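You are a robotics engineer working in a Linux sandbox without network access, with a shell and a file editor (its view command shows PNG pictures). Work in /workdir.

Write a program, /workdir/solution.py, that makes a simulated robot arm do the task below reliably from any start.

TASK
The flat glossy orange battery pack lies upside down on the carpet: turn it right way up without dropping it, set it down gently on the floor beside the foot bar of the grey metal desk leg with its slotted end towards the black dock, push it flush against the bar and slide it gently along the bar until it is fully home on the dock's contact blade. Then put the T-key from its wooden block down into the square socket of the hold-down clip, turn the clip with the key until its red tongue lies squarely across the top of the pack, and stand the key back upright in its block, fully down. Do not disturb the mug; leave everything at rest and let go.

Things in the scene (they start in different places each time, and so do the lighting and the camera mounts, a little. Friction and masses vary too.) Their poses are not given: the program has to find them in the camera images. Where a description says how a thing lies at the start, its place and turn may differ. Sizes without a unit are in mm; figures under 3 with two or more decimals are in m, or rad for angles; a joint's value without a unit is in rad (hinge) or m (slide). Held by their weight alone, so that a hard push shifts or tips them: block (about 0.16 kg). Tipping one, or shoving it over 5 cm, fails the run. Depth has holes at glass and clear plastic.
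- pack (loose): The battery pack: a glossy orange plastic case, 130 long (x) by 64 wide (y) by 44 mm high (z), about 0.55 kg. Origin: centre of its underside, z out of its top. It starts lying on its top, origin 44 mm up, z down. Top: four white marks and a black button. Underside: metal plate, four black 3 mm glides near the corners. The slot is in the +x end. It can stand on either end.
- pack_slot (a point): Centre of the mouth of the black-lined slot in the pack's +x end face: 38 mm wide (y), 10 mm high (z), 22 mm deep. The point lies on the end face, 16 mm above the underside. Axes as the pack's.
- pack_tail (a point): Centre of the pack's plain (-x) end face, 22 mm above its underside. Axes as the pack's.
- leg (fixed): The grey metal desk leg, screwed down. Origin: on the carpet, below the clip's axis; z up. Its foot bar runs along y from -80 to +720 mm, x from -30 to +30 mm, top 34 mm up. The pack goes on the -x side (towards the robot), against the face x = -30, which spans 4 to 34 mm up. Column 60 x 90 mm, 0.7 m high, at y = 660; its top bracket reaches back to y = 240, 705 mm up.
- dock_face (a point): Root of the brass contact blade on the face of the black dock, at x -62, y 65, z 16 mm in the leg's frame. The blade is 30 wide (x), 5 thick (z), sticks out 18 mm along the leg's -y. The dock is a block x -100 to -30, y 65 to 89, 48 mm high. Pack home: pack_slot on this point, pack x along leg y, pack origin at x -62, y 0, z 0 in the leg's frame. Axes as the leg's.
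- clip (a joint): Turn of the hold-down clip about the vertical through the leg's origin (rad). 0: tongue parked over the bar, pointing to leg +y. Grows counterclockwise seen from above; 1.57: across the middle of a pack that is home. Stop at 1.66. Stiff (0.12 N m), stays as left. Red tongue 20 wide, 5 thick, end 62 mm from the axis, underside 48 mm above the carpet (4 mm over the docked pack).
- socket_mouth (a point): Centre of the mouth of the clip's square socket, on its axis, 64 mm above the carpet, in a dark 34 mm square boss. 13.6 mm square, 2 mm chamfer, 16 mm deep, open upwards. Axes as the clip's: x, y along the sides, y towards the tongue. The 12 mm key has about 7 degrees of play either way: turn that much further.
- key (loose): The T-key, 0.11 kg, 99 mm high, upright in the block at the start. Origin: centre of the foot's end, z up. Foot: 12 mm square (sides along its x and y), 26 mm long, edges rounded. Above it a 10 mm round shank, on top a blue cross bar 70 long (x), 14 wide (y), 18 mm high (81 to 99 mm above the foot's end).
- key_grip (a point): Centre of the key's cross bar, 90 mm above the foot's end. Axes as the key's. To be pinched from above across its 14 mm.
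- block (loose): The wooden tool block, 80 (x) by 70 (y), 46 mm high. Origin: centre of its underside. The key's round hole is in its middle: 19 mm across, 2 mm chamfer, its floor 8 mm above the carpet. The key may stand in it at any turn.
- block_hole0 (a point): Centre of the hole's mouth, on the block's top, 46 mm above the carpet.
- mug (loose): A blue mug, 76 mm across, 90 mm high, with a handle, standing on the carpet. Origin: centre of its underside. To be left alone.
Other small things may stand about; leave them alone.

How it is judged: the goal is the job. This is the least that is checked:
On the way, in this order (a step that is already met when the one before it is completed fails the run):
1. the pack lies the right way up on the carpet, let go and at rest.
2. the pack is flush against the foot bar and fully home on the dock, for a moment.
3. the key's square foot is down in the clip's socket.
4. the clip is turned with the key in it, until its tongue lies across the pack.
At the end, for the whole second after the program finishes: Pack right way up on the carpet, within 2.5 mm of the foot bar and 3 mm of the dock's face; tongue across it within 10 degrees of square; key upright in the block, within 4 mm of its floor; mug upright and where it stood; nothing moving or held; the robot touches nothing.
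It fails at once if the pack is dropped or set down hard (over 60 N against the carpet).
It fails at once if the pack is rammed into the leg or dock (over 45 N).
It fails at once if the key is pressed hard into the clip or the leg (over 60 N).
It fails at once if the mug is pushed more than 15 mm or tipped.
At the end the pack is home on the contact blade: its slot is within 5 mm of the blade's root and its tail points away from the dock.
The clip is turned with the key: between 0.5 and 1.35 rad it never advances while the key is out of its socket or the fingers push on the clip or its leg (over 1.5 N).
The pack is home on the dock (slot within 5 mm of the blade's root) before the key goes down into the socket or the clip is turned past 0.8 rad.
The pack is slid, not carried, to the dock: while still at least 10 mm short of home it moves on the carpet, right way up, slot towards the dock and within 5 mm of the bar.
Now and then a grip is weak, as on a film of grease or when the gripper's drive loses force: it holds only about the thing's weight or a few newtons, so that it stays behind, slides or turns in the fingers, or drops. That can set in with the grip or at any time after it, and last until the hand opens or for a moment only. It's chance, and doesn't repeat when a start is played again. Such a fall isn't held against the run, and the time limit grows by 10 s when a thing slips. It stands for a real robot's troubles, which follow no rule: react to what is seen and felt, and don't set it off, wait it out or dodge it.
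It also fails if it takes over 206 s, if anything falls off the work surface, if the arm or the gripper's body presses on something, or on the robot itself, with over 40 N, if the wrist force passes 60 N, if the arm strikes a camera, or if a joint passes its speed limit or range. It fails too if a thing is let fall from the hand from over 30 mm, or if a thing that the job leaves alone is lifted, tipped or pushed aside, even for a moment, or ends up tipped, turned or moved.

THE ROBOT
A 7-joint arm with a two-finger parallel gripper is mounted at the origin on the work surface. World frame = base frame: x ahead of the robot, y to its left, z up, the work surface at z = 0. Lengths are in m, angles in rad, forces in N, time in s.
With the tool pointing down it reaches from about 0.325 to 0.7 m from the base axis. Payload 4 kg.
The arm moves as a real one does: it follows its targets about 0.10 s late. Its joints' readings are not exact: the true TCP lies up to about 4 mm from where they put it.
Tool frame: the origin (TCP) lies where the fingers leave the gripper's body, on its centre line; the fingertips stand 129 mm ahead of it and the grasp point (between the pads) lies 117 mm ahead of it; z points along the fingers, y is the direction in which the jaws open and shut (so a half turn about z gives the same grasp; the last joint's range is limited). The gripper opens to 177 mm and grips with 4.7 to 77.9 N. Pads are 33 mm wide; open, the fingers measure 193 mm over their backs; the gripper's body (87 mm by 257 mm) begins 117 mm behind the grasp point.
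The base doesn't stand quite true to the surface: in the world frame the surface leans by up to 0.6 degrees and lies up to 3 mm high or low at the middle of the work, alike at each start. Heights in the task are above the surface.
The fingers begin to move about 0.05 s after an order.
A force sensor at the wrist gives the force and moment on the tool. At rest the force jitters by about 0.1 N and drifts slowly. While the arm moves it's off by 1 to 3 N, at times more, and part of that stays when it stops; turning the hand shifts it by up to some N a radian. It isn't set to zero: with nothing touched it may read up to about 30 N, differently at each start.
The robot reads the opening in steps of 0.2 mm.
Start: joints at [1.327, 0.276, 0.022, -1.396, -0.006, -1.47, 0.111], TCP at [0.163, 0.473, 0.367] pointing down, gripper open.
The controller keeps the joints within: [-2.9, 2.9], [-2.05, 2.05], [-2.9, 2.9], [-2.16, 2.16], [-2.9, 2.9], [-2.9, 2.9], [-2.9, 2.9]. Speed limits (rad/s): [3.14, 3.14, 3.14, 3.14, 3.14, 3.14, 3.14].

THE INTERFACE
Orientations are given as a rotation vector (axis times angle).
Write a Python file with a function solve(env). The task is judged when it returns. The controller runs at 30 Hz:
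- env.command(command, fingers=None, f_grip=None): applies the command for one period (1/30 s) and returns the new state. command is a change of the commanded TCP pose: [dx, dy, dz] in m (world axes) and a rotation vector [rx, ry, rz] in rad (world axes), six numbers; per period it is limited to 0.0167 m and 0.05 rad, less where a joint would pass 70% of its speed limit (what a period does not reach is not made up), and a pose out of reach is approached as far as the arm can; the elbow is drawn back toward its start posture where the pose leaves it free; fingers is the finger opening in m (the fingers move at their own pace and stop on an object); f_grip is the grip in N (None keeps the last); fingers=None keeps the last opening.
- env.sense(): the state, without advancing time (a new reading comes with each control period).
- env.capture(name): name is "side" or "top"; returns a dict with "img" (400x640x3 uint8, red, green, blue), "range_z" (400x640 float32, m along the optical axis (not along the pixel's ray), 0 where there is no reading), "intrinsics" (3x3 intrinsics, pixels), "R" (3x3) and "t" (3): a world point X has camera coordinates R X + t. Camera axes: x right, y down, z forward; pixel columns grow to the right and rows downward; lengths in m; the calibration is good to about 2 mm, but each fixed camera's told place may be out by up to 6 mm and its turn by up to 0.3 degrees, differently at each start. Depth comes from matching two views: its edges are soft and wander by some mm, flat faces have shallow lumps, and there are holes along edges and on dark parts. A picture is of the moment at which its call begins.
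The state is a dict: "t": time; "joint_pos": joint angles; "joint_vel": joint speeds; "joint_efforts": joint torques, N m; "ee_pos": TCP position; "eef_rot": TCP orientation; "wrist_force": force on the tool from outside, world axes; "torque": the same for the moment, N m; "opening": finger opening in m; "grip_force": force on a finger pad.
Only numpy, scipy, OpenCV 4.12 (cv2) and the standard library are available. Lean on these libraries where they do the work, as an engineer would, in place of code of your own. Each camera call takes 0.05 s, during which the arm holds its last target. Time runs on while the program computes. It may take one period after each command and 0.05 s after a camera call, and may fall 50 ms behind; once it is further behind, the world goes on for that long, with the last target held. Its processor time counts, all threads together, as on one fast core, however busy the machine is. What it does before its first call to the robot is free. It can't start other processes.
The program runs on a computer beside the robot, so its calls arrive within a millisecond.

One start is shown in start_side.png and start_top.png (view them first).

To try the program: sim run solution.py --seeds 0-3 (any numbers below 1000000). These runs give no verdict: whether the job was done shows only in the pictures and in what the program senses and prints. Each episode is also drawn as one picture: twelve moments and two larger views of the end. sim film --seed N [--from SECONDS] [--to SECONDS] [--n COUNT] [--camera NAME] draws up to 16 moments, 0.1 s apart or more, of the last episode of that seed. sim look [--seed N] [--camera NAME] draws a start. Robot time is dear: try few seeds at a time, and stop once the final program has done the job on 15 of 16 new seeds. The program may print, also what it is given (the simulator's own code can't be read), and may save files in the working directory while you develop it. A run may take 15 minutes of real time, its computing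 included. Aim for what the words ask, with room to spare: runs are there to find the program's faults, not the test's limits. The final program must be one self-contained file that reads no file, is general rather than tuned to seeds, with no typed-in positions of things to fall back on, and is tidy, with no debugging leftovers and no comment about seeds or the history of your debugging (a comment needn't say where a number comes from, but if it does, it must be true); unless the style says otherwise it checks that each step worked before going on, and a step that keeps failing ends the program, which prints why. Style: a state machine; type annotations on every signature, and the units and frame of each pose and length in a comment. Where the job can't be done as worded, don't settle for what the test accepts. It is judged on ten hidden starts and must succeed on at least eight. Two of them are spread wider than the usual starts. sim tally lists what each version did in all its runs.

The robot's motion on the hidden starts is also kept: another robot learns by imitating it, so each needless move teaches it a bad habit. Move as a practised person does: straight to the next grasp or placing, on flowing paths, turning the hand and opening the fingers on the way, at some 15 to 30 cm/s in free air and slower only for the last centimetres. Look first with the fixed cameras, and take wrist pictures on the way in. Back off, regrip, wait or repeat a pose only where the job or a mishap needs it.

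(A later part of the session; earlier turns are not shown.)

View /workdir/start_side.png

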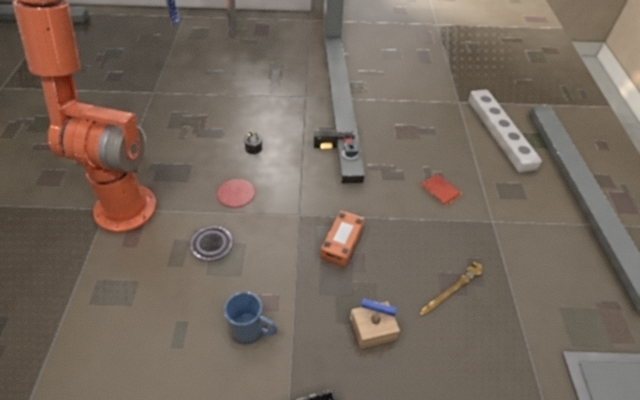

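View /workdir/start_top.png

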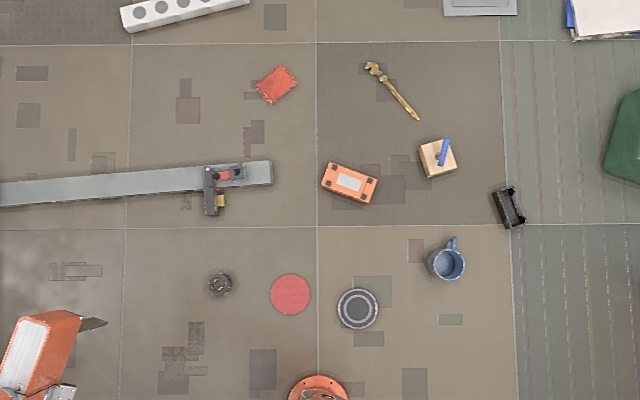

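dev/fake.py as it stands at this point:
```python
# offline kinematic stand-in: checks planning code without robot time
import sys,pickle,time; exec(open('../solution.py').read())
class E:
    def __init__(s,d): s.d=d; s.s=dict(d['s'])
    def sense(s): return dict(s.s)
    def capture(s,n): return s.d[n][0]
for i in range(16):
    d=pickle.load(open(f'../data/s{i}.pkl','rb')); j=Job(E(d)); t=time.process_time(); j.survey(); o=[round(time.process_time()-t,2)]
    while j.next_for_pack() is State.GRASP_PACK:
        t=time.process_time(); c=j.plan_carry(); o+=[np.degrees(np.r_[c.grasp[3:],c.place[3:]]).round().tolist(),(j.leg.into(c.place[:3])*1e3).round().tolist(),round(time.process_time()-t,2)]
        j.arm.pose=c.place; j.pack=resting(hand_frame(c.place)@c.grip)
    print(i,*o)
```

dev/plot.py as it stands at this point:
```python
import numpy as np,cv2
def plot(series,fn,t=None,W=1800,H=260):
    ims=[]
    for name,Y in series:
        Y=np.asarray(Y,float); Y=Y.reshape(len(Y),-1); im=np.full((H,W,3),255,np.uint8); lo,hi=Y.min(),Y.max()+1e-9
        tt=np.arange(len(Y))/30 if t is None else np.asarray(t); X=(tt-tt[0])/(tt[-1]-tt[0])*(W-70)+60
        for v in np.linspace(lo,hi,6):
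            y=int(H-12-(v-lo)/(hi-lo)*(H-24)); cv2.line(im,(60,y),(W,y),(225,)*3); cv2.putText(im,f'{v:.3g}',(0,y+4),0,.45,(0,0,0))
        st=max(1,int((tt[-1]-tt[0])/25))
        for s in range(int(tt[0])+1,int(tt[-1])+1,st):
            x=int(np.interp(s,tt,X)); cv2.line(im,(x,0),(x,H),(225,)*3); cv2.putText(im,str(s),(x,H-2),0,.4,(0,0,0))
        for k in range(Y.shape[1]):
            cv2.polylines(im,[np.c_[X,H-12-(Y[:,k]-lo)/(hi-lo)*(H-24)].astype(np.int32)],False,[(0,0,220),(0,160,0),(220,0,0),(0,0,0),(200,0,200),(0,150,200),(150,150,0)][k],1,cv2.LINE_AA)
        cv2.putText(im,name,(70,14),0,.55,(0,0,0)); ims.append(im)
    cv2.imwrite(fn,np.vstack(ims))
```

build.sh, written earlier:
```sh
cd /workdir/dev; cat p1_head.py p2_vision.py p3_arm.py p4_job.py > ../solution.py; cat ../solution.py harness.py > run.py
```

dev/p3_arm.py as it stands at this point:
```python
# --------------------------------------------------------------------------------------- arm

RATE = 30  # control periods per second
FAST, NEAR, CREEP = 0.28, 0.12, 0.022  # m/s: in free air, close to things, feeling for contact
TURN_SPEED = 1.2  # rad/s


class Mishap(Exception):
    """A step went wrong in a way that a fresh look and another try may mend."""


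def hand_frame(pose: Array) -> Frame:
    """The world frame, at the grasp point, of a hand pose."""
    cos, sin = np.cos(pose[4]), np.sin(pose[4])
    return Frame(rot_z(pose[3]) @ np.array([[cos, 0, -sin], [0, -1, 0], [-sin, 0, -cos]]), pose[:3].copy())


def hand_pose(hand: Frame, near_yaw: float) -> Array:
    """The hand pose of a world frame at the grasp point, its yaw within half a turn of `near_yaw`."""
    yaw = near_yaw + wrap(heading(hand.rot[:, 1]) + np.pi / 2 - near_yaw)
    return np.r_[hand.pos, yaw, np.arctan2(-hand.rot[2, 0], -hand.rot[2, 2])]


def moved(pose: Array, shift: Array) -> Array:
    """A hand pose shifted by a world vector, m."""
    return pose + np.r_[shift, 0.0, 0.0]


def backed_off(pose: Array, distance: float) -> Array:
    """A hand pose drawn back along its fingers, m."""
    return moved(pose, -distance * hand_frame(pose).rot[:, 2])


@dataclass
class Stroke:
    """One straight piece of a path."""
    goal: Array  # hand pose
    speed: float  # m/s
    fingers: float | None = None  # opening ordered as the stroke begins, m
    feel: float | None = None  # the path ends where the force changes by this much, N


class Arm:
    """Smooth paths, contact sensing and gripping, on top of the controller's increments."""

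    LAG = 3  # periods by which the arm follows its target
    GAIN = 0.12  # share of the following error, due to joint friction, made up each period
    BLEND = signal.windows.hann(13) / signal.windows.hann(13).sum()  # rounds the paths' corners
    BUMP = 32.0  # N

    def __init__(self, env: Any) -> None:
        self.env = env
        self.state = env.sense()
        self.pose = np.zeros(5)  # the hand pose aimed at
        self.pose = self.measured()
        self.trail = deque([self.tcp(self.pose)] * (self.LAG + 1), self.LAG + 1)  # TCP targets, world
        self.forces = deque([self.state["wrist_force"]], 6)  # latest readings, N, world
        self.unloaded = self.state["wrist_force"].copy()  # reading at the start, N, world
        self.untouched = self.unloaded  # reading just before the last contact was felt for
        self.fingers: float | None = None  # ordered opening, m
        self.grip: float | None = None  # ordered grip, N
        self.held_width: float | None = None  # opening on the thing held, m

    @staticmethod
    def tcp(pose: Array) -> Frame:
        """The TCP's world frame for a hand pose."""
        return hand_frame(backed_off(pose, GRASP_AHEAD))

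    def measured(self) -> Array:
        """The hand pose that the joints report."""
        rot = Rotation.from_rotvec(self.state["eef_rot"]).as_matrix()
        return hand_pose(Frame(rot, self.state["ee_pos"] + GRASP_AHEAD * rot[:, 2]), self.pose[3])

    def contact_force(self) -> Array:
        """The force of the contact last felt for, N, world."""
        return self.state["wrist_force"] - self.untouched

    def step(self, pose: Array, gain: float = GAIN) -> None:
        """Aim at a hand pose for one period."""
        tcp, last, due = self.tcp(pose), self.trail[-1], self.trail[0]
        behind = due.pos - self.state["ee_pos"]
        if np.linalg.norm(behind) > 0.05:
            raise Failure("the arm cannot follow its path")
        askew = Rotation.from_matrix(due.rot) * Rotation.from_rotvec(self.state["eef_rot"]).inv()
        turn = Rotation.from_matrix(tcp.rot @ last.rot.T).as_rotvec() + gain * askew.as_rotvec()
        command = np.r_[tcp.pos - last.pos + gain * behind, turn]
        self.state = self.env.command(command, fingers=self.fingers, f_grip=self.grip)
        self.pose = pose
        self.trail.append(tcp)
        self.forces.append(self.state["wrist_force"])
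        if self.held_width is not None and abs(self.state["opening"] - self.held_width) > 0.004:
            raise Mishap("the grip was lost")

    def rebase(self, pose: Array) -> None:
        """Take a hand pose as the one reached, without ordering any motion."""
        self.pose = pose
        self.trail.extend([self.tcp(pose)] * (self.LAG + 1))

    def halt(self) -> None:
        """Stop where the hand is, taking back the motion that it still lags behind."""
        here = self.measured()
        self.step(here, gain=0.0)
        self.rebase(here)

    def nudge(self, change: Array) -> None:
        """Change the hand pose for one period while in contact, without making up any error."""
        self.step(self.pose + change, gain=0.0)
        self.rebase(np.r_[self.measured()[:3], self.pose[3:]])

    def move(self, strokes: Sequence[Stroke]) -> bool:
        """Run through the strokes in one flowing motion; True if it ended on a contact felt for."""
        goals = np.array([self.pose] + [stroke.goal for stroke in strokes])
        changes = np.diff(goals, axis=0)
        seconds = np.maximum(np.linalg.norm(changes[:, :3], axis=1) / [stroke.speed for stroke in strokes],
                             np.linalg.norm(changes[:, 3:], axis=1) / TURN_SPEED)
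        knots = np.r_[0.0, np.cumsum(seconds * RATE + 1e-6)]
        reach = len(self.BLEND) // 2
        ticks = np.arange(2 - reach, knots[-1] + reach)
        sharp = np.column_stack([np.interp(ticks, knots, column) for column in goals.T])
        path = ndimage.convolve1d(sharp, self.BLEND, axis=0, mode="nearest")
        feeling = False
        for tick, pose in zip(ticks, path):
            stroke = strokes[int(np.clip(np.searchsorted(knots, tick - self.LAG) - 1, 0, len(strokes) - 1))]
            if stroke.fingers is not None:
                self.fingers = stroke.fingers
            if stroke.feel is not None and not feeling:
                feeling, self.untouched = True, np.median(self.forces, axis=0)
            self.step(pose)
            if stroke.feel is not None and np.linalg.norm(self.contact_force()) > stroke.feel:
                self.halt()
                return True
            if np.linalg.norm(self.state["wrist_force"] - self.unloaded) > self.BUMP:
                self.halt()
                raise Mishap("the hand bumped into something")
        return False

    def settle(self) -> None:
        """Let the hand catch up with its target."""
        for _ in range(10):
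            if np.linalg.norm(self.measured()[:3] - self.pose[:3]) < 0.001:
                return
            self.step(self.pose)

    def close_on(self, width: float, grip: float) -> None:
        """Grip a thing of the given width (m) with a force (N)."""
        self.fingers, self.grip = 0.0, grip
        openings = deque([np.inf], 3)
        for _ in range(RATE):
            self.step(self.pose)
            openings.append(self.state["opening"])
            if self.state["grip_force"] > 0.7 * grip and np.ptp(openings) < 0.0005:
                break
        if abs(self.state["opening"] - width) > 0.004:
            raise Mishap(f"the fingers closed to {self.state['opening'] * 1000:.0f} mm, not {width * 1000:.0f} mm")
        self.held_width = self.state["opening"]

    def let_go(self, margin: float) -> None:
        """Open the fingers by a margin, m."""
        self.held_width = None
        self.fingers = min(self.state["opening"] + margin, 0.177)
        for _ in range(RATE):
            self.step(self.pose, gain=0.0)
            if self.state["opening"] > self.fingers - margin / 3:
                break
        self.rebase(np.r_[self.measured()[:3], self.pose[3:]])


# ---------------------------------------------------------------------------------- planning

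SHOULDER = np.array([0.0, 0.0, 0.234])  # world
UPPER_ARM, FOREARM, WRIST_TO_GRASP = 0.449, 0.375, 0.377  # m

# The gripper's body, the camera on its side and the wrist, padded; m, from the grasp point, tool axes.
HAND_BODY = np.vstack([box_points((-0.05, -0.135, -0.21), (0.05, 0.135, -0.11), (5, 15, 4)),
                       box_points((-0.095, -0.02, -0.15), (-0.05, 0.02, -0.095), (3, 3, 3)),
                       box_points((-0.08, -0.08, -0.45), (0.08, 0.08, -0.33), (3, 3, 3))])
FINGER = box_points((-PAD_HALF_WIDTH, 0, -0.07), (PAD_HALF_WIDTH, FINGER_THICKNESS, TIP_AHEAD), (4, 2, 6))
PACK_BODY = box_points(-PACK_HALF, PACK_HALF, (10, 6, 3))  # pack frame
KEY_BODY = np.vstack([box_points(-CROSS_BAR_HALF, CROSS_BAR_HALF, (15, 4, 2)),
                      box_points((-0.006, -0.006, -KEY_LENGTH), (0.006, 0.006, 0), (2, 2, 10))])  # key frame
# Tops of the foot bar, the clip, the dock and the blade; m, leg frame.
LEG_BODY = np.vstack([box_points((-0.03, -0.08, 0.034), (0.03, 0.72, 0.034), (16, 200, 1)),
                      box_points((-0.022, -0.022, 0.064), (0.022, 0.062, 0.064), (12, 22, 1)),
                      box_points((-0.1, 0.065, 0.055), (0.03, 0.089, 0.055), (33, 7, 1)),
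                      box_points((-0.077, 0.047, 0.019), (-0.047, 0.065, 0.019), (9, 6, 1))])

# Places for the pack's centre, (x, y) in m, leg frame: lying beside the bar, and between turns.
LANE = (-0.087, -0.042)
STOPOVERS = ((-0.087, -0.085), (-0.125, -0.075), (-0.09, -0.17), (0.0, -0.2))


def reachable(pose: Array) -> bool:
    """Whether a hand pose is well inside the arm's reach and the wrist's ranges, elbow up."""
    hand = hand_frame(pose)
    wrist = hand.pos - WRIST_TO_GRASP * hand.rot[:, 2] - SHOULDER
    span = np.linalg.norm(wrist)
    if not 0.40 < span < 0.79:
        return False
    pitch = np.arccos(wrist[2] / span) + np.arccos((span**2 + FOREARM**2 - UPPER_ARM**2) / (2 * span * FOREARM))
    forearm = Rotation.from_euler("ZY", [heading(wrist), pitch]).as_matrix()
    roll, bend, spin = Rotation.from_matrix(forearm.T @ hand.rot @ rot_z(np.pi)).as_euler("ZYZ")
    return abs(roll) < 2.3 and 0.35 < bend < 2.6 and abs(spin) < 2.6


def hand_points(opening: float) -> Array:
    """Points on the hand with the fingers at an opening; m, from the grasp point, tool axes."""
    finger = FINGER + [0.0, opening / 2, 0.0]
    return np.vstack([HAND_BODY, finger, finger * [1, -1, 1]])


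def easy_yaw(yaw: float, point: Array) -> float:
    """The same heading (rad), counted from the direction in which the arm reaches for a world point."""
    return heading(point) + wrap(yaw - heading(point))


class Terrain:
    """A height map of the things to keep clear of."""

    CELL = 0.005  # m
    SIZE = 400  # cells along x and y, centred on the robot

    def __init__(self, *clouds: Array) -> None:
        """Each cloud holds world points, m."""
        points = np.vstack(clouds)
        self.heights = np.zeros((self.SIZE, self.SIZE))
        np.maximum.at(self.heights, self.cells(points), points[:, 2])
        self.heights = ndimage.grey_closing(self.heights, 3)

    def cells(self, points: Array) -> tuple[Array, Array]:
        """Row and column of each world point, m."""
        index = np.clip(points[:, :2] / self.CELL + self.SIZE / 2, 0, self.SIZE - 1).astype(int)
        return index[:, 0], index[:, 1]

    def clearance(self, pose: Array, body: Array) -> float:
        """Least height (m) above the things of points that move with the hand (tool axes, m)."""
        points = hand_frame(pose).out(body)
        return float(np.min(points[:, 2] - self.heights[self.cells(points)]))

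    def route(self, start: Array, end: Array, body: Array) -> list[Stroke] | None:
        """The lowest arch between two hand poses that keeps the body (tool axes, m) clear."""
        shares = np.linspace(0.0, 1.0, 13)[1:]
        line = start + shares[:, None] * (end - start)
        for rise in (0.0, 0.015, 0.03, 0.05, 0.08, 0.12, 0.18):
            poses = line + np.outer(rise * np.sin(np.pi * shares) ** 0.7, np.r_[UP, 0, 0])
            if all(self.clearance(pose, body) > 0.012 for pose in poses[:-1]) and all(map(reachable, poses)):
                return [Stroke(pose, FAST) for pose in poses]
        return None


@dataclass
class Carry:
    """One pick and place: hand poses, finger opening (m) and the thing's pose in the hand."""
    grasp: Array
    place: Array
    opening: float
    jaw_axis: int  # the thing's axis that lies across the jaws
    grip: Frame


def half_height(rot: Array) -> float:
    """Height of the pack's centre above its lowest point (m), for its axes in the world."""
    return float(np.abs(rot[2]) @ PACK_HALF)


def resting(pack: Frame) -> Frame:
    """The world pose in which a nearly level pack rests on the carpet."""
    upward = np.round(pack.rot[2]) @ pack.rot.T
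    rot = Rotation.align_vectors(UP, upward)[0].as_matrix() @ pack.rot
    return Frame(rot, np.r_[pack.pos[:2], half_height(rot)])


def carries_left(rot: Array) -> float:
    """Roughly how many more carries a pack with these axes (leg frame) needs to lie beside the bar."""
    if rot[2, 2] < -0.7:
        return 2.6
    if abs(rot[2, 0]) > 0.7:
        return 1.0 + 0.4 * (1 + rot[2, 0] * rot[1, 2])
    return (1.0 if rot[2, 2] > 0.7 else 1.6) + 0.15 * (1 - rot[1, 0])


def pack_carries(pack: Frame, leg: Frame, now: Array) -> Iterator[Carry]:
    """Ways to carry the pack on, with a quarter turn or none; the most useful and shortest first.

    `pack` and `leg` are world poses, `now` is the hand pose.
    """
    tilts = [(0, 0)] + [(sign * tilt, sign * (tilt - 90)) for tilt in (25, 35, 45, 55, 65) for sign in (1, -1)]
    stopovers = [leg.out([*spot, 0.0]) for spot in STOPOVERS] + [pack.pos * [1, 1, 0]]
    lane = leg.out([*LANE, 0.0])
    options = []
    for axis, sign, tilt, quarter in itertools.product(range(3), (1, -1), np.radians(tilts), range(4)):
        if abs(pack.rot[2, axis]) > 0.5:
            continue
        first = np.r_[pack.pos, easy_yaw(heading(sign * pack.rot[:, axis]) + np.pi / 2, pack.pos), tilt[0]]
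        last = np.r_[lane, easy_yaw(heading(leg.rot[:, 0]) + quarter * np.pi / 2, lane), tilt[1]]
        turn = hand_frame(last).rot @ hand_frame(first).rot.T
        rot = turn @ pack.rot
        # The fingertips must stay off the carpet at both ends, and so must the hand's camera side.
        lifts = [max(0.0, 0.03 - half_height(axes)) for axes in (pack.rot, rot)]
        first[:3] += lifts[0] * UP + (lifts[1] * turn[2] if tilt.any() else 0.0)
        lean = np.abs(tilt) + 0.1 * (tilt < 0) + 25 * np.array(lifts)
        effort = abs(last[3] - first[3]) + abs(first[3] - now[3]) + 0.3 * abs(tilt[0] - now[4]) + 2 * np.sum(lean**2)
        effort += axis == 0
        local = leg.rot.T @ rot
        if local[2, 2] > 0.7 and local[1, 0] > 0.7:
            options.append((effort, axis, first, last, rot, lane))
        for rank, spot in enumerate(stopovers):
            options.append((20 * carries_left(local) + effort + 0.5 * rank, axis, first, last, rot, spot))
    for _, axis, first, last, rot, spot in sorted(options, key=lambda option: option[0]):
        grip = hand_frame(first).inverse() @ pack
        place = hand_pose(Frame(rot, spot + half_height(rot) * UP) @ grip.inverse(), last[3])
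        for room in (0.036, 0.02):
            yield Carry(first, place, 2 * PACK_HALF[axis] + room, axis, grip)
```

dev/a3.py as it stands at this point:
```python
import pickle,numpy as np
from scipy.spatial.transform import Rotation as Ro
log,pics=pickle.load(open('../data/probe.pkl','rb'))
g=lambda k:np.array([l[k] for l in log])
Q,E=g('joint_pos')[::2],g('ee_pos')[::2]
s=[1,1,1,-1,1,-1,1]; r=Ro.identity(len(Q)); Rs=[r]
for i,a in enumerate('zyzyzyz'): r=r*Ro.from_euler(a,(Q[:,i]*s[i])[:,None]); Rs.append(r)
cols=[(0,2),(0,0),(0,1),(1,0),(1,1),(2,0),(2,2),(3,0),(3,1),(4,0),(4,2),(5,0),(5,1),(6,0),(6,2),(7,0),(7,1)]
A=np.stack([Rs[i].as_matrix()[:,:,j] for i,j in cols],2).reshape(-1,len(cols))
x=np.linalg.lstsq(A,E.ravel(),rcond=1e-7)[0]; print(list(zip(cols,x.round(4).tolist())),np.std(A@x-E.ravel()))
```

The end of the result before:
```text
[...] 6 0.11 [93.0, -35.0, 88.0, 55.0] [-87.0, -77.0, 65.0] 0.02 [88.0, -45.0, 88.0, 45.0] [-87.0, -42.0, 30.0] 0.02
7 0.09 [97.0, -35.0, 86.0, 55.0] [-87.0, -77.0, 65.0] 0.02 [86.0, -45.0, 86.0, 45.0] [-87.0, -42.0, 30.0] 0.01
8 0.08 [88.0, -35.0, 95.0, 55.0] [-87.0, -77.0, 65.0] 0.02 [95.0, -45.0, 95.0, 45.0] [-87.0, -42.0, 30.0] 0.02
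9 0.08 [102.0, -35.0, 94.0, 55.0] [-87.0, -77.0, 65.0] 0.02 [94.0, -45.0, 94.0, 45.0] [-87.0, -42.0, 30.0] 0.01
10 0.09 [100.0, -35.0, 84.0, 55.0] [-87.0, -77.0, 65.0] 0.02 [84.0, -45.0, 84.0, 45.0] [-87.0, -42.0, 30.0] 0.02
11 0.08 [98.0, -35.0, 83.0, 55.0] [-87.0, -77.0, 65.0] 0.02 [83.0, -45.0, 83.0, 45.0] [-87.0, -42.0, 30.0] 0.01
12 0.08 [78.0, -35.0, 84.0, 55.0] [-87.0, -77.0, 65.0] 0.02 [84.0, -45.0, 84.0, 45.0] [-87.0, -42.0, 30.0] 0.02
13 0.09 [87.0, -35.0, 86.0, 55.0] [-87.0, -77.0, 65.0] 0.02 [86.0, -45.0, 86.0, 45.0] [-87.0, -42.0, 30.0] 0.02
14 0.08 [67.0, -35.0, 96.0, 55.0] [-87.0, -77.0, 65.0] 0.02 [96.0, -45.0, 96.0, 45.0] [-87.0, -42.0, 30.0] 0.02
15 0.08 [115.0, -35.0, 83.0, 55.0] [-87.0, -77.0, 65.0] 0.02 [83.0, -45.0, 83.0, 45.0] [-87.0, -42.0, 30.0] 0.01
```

```bash
cd /workdir/dev; cat > ed.py <<'E'
def edit(fn,pairs):
    v=open(fn).read()
    for a,b in pairs:
        assert v.count(a)==1,(v.count(a),a)
        v=v.replace(a,b)
    open(fn,'w').write(v)
def between(fn,a,b,new):
    v=open(fn).read(); i=v.index(a); j=v.index(b,i); open(fn,'w').write(v[:i]+new+v[j:])
E
python3 - <<'E'
from ed import *
edit('p3_arm.py',[("""        effort = abs(last[3] - first[3]) + abs(first[3] - now[3]) + 0.3 * abs(tilt[0] - now[4]) + 2 * np.sum(lean**2)
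        effort += axis == 0
""","""        travel = np.linalg.norm((backed_off(first, WRIST_TO_GRASP) - backed_off(now, WRIST_TO_GRASP))[:3])
        effort = abs(last[3] - first[3]) + abs(first[3] - now[3]) + 1.5 * travel + 2 * np.sum(lean**2) + (axis == 0)
"""),("25 * np.array(lifts)","35 * np.array(lifts)")])
E
sh build.sh; OMP_NUM_THREADS=1 python3 fake.py | head -6; cd ..; sim run dev/run.py --seeds 0
```

```text
0 0.19 [88.0, 45.0, 82.0, -45.0] [-87.0, -93.0, 65.0] 0.02 [82.0, 55.0, 82.0, -35.0] [-87.0, -42.0, 30.0] 0.02
1 0.08 [94.0, 35.0, 97.0, -55.0] [-87.0, -93.0, 65.0] 0.02 [97.0, 55.0, 97.0, -35.0] [-87.0, -42.0, 30.0] 0.02
2 0.08 [109.0, 35.0, 83.0, -55.0] [-87.0, -93.0, 65.0] 0.02 [83.0, 55.0, 83.0, -35.0] [-87.0, -42.0, 30.0] 0.02
3 0.09 [115.0, 45.0, 91.0, -45.0] [-87.0, -93.0, 65.0] 0.02 [91.0, 55.0, 91.0, -35.0] [-87.0, -42.0, 30.0] 0.02
4 0.09 [82.0, 35.0, 83.0, -55.0] [-87.0, -93.0, 65.0] 0.02 [83.0, 55.0, 83.0, -35.0] [-87.0, -42.0, 30.0] 0.02
5 0.08 [95.0, 45.0, 86.0, -45.0] [-87.0, -93.0, 65.0] 0.02 [86.0, 55.0, 86.0, -35.0] [-87.0, -42.0, 30.0] 0.02
seed 0: stopped at 37.28 s: the force at the wrist passed 60 N (37.28 s, 0.22 s of it while the program computed)
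  peaks (forces smoothed over 0.04 s; joint_speed as a share of its limit): {'wrist_N': 62.05, 'joint_speed': 0.65}
  printed:
    SLIDE_HOME: the dock was not felt ahead of the pack
    SLIDE_HOME: the dock was not felt ahead of the pack
    SLIDE_HOME: the dock was not felt ahead of the pack
    FIND_PACK: the hand bumped into something
    id 437603 | survey@0.0 clip=3.0 rc[-3.3,0.7] | grasp_pack@0.2 plan[88,45,82,-45][-87.0,-93.0] | carry_pack@4.1 held[0.7,4.7,-1.0],1.5d rc[-3.8,-4.4] | grasp_pack@7.3 plan[81,55,82,-35][-87.0,-42.0] | carry_pack@9.4 held[0.0,0.3,5.4],1.8d rc[2.6,-6.5] | push_to_bar@13.2 rc[-1.5,0.2] | slide_home@15.9 | find_pack@19.8 | push_to_bar@22.7 rc[-0.2,0.0] | slide_home@25.1 | find_pack@28.2 | push_to_bar@31.1 rc[0.0,-0.0] | slide_home@33.7 | find_pack@36.8 | find_pack@37.1
seed 0 drawn, picture: /workdir/pics/film_21_0.png
1 run
```

```bash
cd /workdir/dev; cat > pl.py <<'E'
import sys,pickle,numpy as np
from plot import plot
log,shots=pickle.load(open(f'../data/r{sys.argv[1]}.pkl','rb')); a,b=map(float,sys.argv[2:4])
F0=log[0]['wrist_force']; log=[l for l in log if a<=l['t']<=b]; g=lambda k:np.array([l[k] for l in log])
m=g('meas'); t=g('t'); v=np.linalg.norm(np.gradient(m[:,:3],t,axis=0),axis=1)
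plot([('xyz',np.c_[m[:,0]-.5,m[:,1:3]]*1e3),('speed',v),('err',np.clip(m[:,:3]-np.r_[g('ref')[:1].repeat(3,0),g('ref')[:-3]][:,:3],-.005,.005)*1e3),('F',g('wrist_force')-F0),('T',g('torque')),('open/grip',np.c_[g('opening')*1e3,g('grip_force')])],'z.png',t,H=230)
E
python3 pl.py 437603 0 23
```

View /workdir/dev/z.png

View /workdir/pics/film_21_0.png

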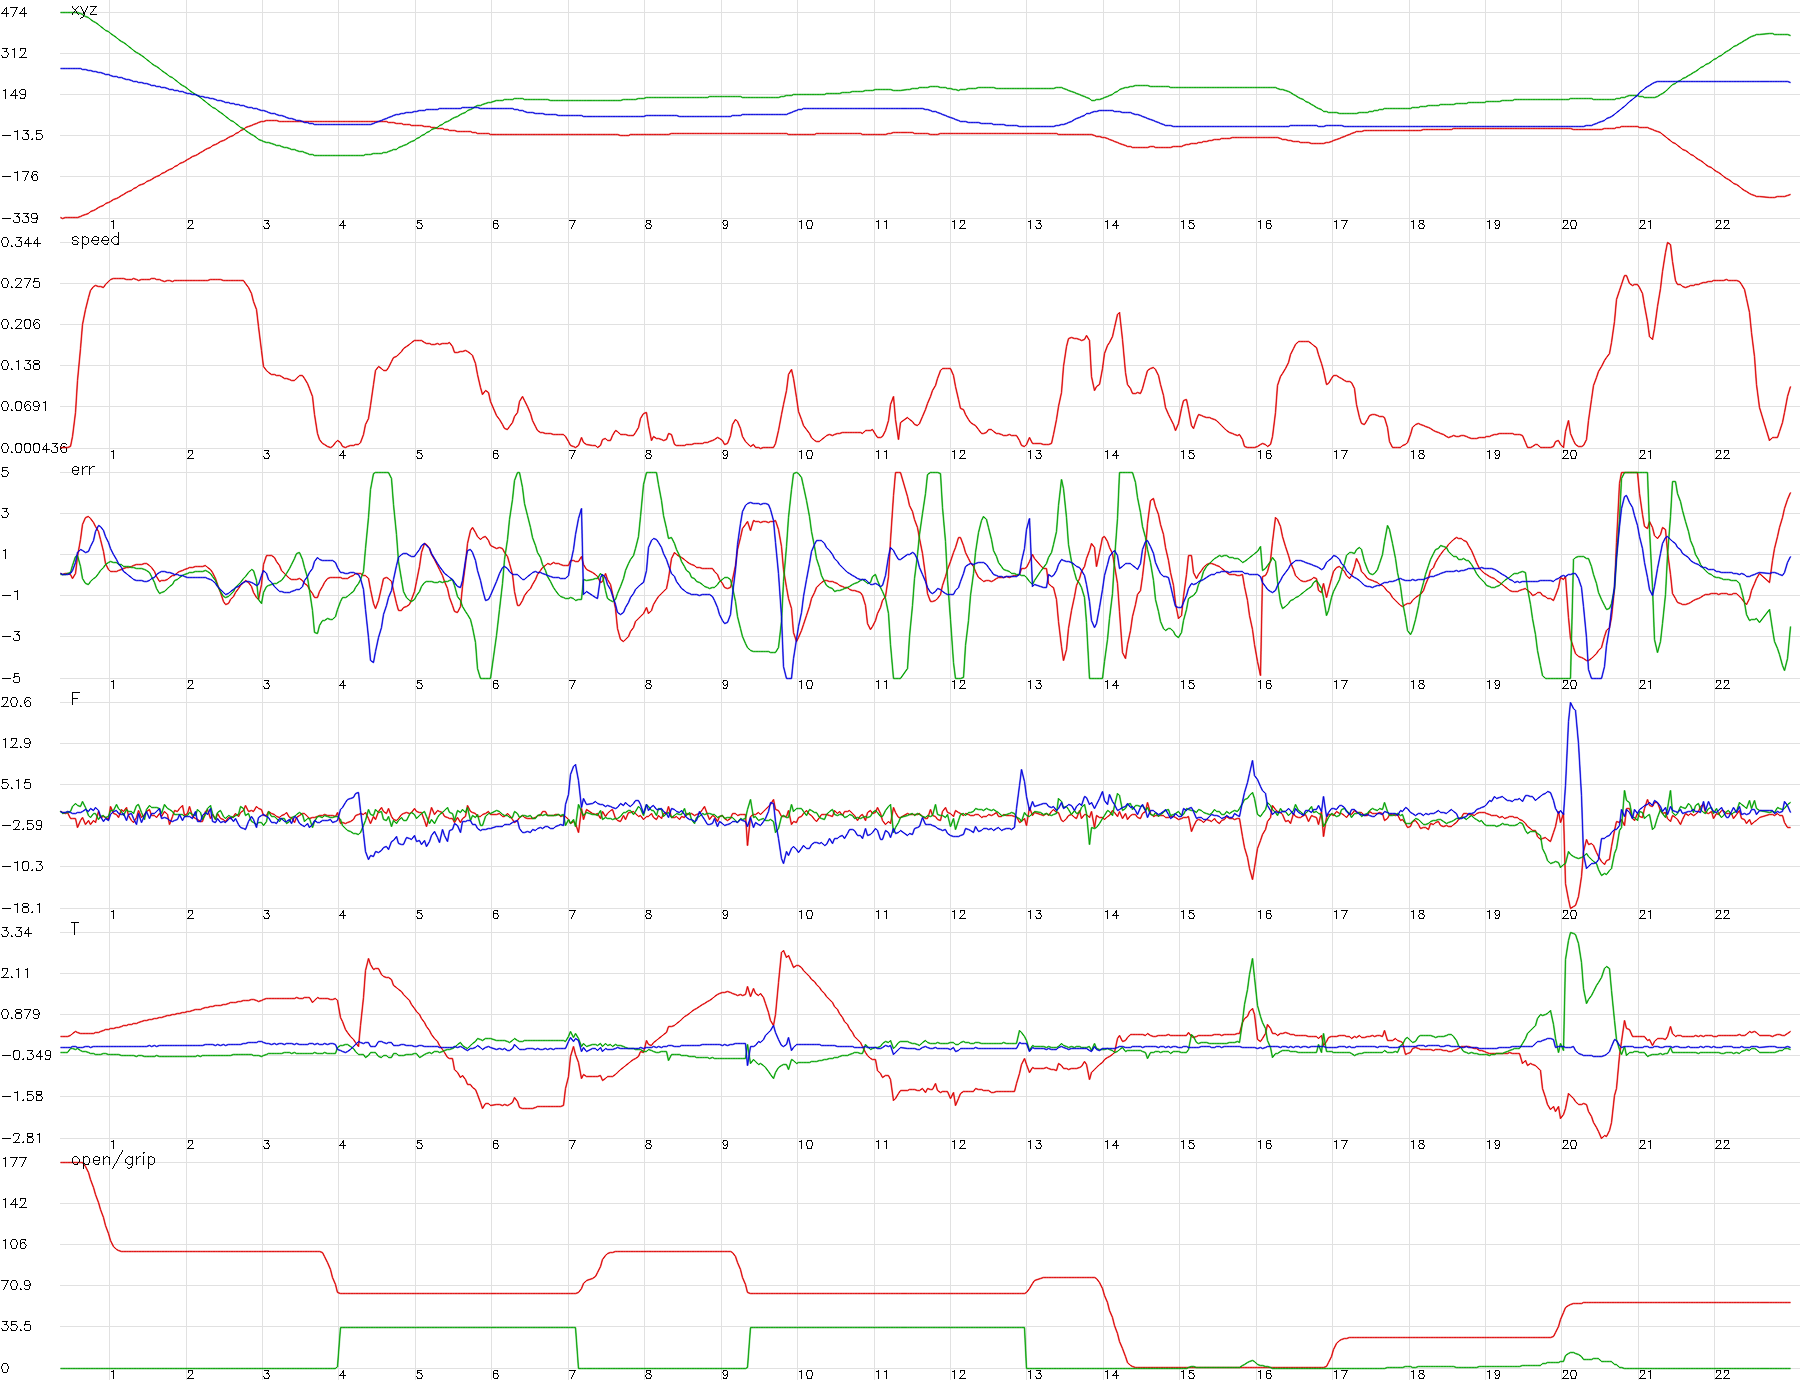

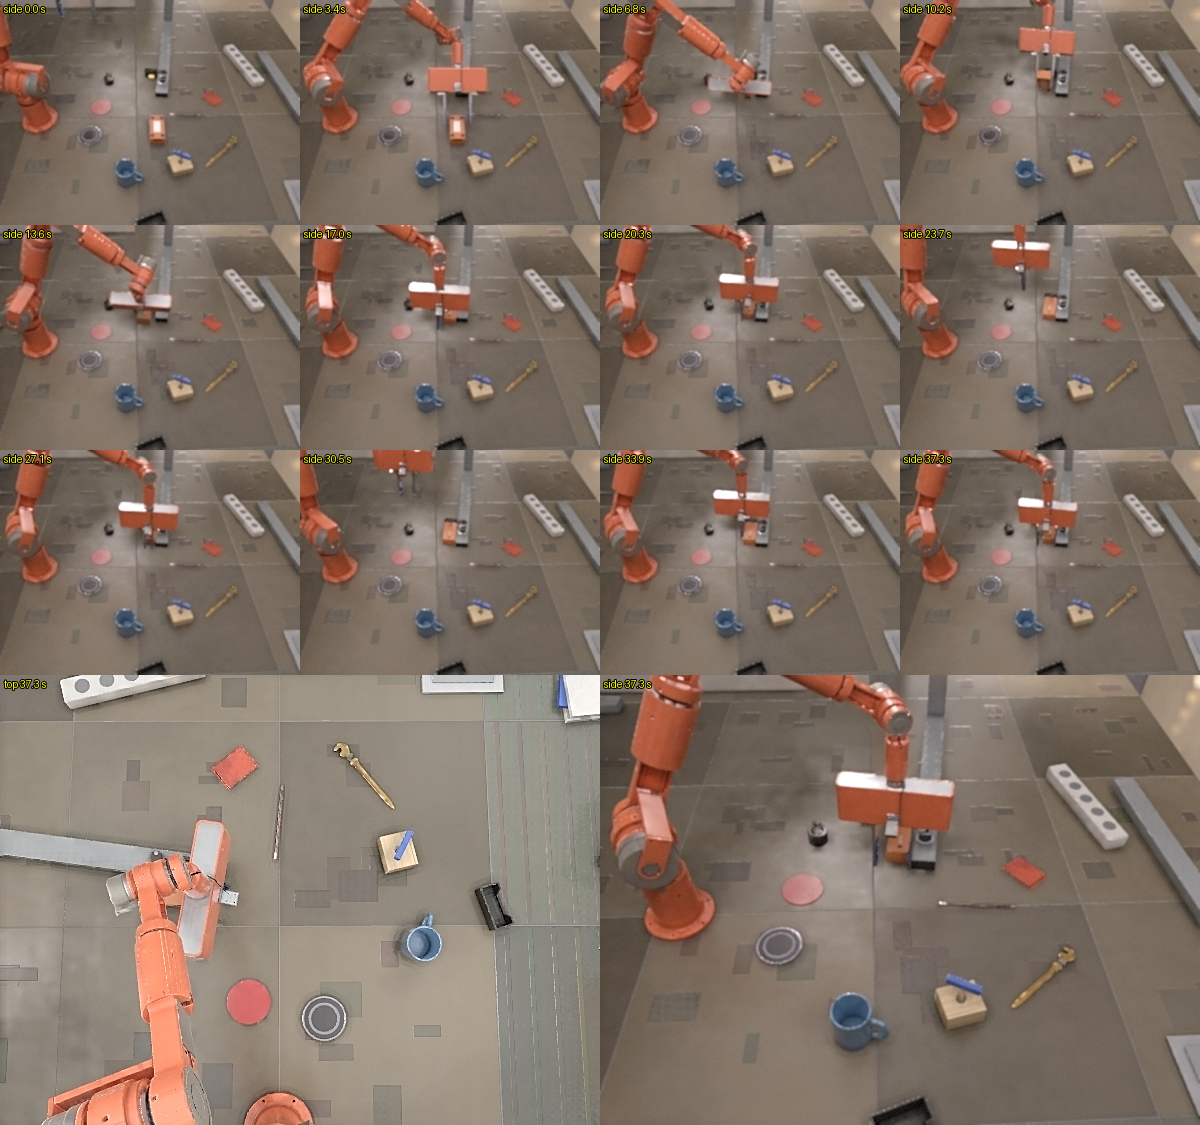

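```bash
cd /workdir/dev; cat > a4.py <<'E'
import pickle,numpy as np
from plot import plot
from scipy.spatial.transform import Rotation as Ro
log,pics=pickle.load(open('../data/probe.pkl','rb'))
g=lambda k:np.array([l[k] for l in log])
AX=np.array([[0,0,1],[0,1,0],[0,0,1],[0,-1,0],[0,0,1],[0,-1,0],[0,0,1.]])
LK=np.array([[0,.0656,.2339],[0,0,.4486],[0,-.0658,0],[0,0,.3753],[0,-.0526,0],[0,0,.26],[0,0,0]])
def jac(q):
    R=np.eye(3);p=np.zeros(3);A=[];O=[]
    for i in range(7):
        A.append(R@AX[i]);O.append(p); R=R@Ro.from_rotvec(AX[i]*q[i]).as_matrix(); p=p+R@LK[i]
    A=np.array(A); return np.r_[np.cross(A,p-np.array(O)).T,A.T],p
Q=g('joint_pos');J=np.array([jac(q)[0] for q in Q]); print(jac(Q[100])[1],g('ee_pos')[100])
V=np.gradient(Q,axis=0)*30
d=3;P=g('P');R=g('R');Pd=np.r_[P[:1].repeat(d,0),P[:-d]];Rd=np.r_[R[:1].repeat(d,0),R[:-d]]
E=np.c_[g('ee_pos')-Pd,(Ro.from_rotvec(g('eef_rot'))*Ro.from_rotvec(Rd).inv()).as_rotvec()]
n=730;W=np.array([1,1,1,.4,.4,.4])
best=None
for w in (.0002,.0005,.001,.002,.004):
    S=np.zeros_like(Q)
    for t in range(1,len(Q)): S[t]=np.clip(S[t-1]+(Q[t]-Q[t-1])/w,-1,1)
    A=np.concatenate([J*S[:,None],J*V[:,None],J,J*g('joint_efforts')[:,None]*np.array([0,1,0,1,0,0,0])],2)*W[:,None]
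    x=np.linalg.lstsq(A[:n].reshape(-1,28),(E*W)[:n].ravel(),rcond=1e-7)[0]; r=E*W-A@x
    print(w,(r[:n].std(0)*1e3).round(2),((E*W)[:n].std(0)*1e3).round(2)); print((x.reshape(4,7)*1e3).round(2))
    if w==.0005: best=(A@x,r)
plot([('E',(E*W)[:,:3]*1e3),('res',best[1][:,:3]*1e3),('Er',E[:,3:]*1e3),('resr',best[1][:,3:]*1e3/.4),('V',np.clip(V,-.2,.2)),('tau',g('joint_efforts')[:,[0,2,4,5,6]])],'z.png',H=230)
E
python3 a4.py
```

View /workdir/dev/z.png

```text
[ 0.45170339 -0.00108563  0.31689699] [ 0.45170055 -0.00112727  0.31690691]
0.0002 [0.97 1.02 0.7  0.83 0.76 0.91] [1.14 1.34 0.76 0.95 1.6  1.84]
[[-0.59 -0.05 -0.55  0.1  -1.33 -1.81  0.18]
 [ 7.78  1.79  9.13  1.28  5.44  3.72 11.81]
 [-0.18  0.36 -3.42  8.94 -0.46 -0.35  1.1 ]
 [ 0.   -0.1   0.   -0.41  0.    0.    0.  ]]
0.0005 [0.97 1.03 0.7  0.84 0.76 0.91] [1.14 1.34 0.76 0.95 1.6  1.84]
[[-5.500e-01 -2.000e-02 -3.800e-01  1.000e-02 -1.240e+00 -1.780e+00
   2.600e-01]
 [ 7.710e+00  1.760e+00  8.120e+00  1.340e+00  5.240e+00  3.470e+00
   1.169e+01]
 [-2.700e-01  2.900e-01 -3.310e+00  8.710e+00 -5.000e-01 -3.600e-01
   1.130e+00]
 [ 0.000e+00 -1.000e-01  0.000e+00 -3.900e-01  0.000e+00  0.000e+00
   0.000e+00]]
0.001 [0.96 1.04 0.71 0.85 0.77 0.92] [1.14 1.34 0.76 0.95 1.6  1.84]
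[[-0.48  0.03 -0.22 -0.02 -1.19 -1.77  0.31]
 [ 7.55  1.62  7.09  1.4   5.11  3.37 11.6 ]
 [-0.31  0.22 -3.27  8.64 -0.54 -0.38  1.14]
 [-0.   -0.11  0.   -0.38  0.    0.    0.  ]]
0.002 [0.95 1.06 0.71 0.85 0.77 0.91] [1.14 1.34 0.76 0.95 1.6  1.84]
[[-0.37  0.12  0.06 -0.03 -1.07 -1.75  0.44]
 [ 7.28  1.42  5.48  1.44  4.81  3.19 11.4 ]
 [-0.39  0.13 -3.19  8.59 -0.58 -0.4   1.17]
 [ 0.   -0.11  0.   -0.38  0.    0.    0.  ]]
0.004 [0.95 1.07 0.72 0.86 0.76 0.9 ] [1.14 1.34 0.76 0.95 1.6  1.84]
[[-1.90e-01  2.60e-01  4.50e-01  0.00e+00 -9.00e-01 -1.69e+00  6.40e-01]
 [ 6.83e+00  1.02e+00  3.29e+00  1.45e+00  4.39e+00  2.84e+00  1.11e+01]
 [-4.80e-01  1.00e-02 -3.11e+00  8.63e+00 -6.10e-01 -4.50e-01  1.19e+00]
 [ 0.00e+00 -1.10e-01  0.00e+00 -3.80e-01  0.00e+00  0.00e+00  0.00e+00]]
```

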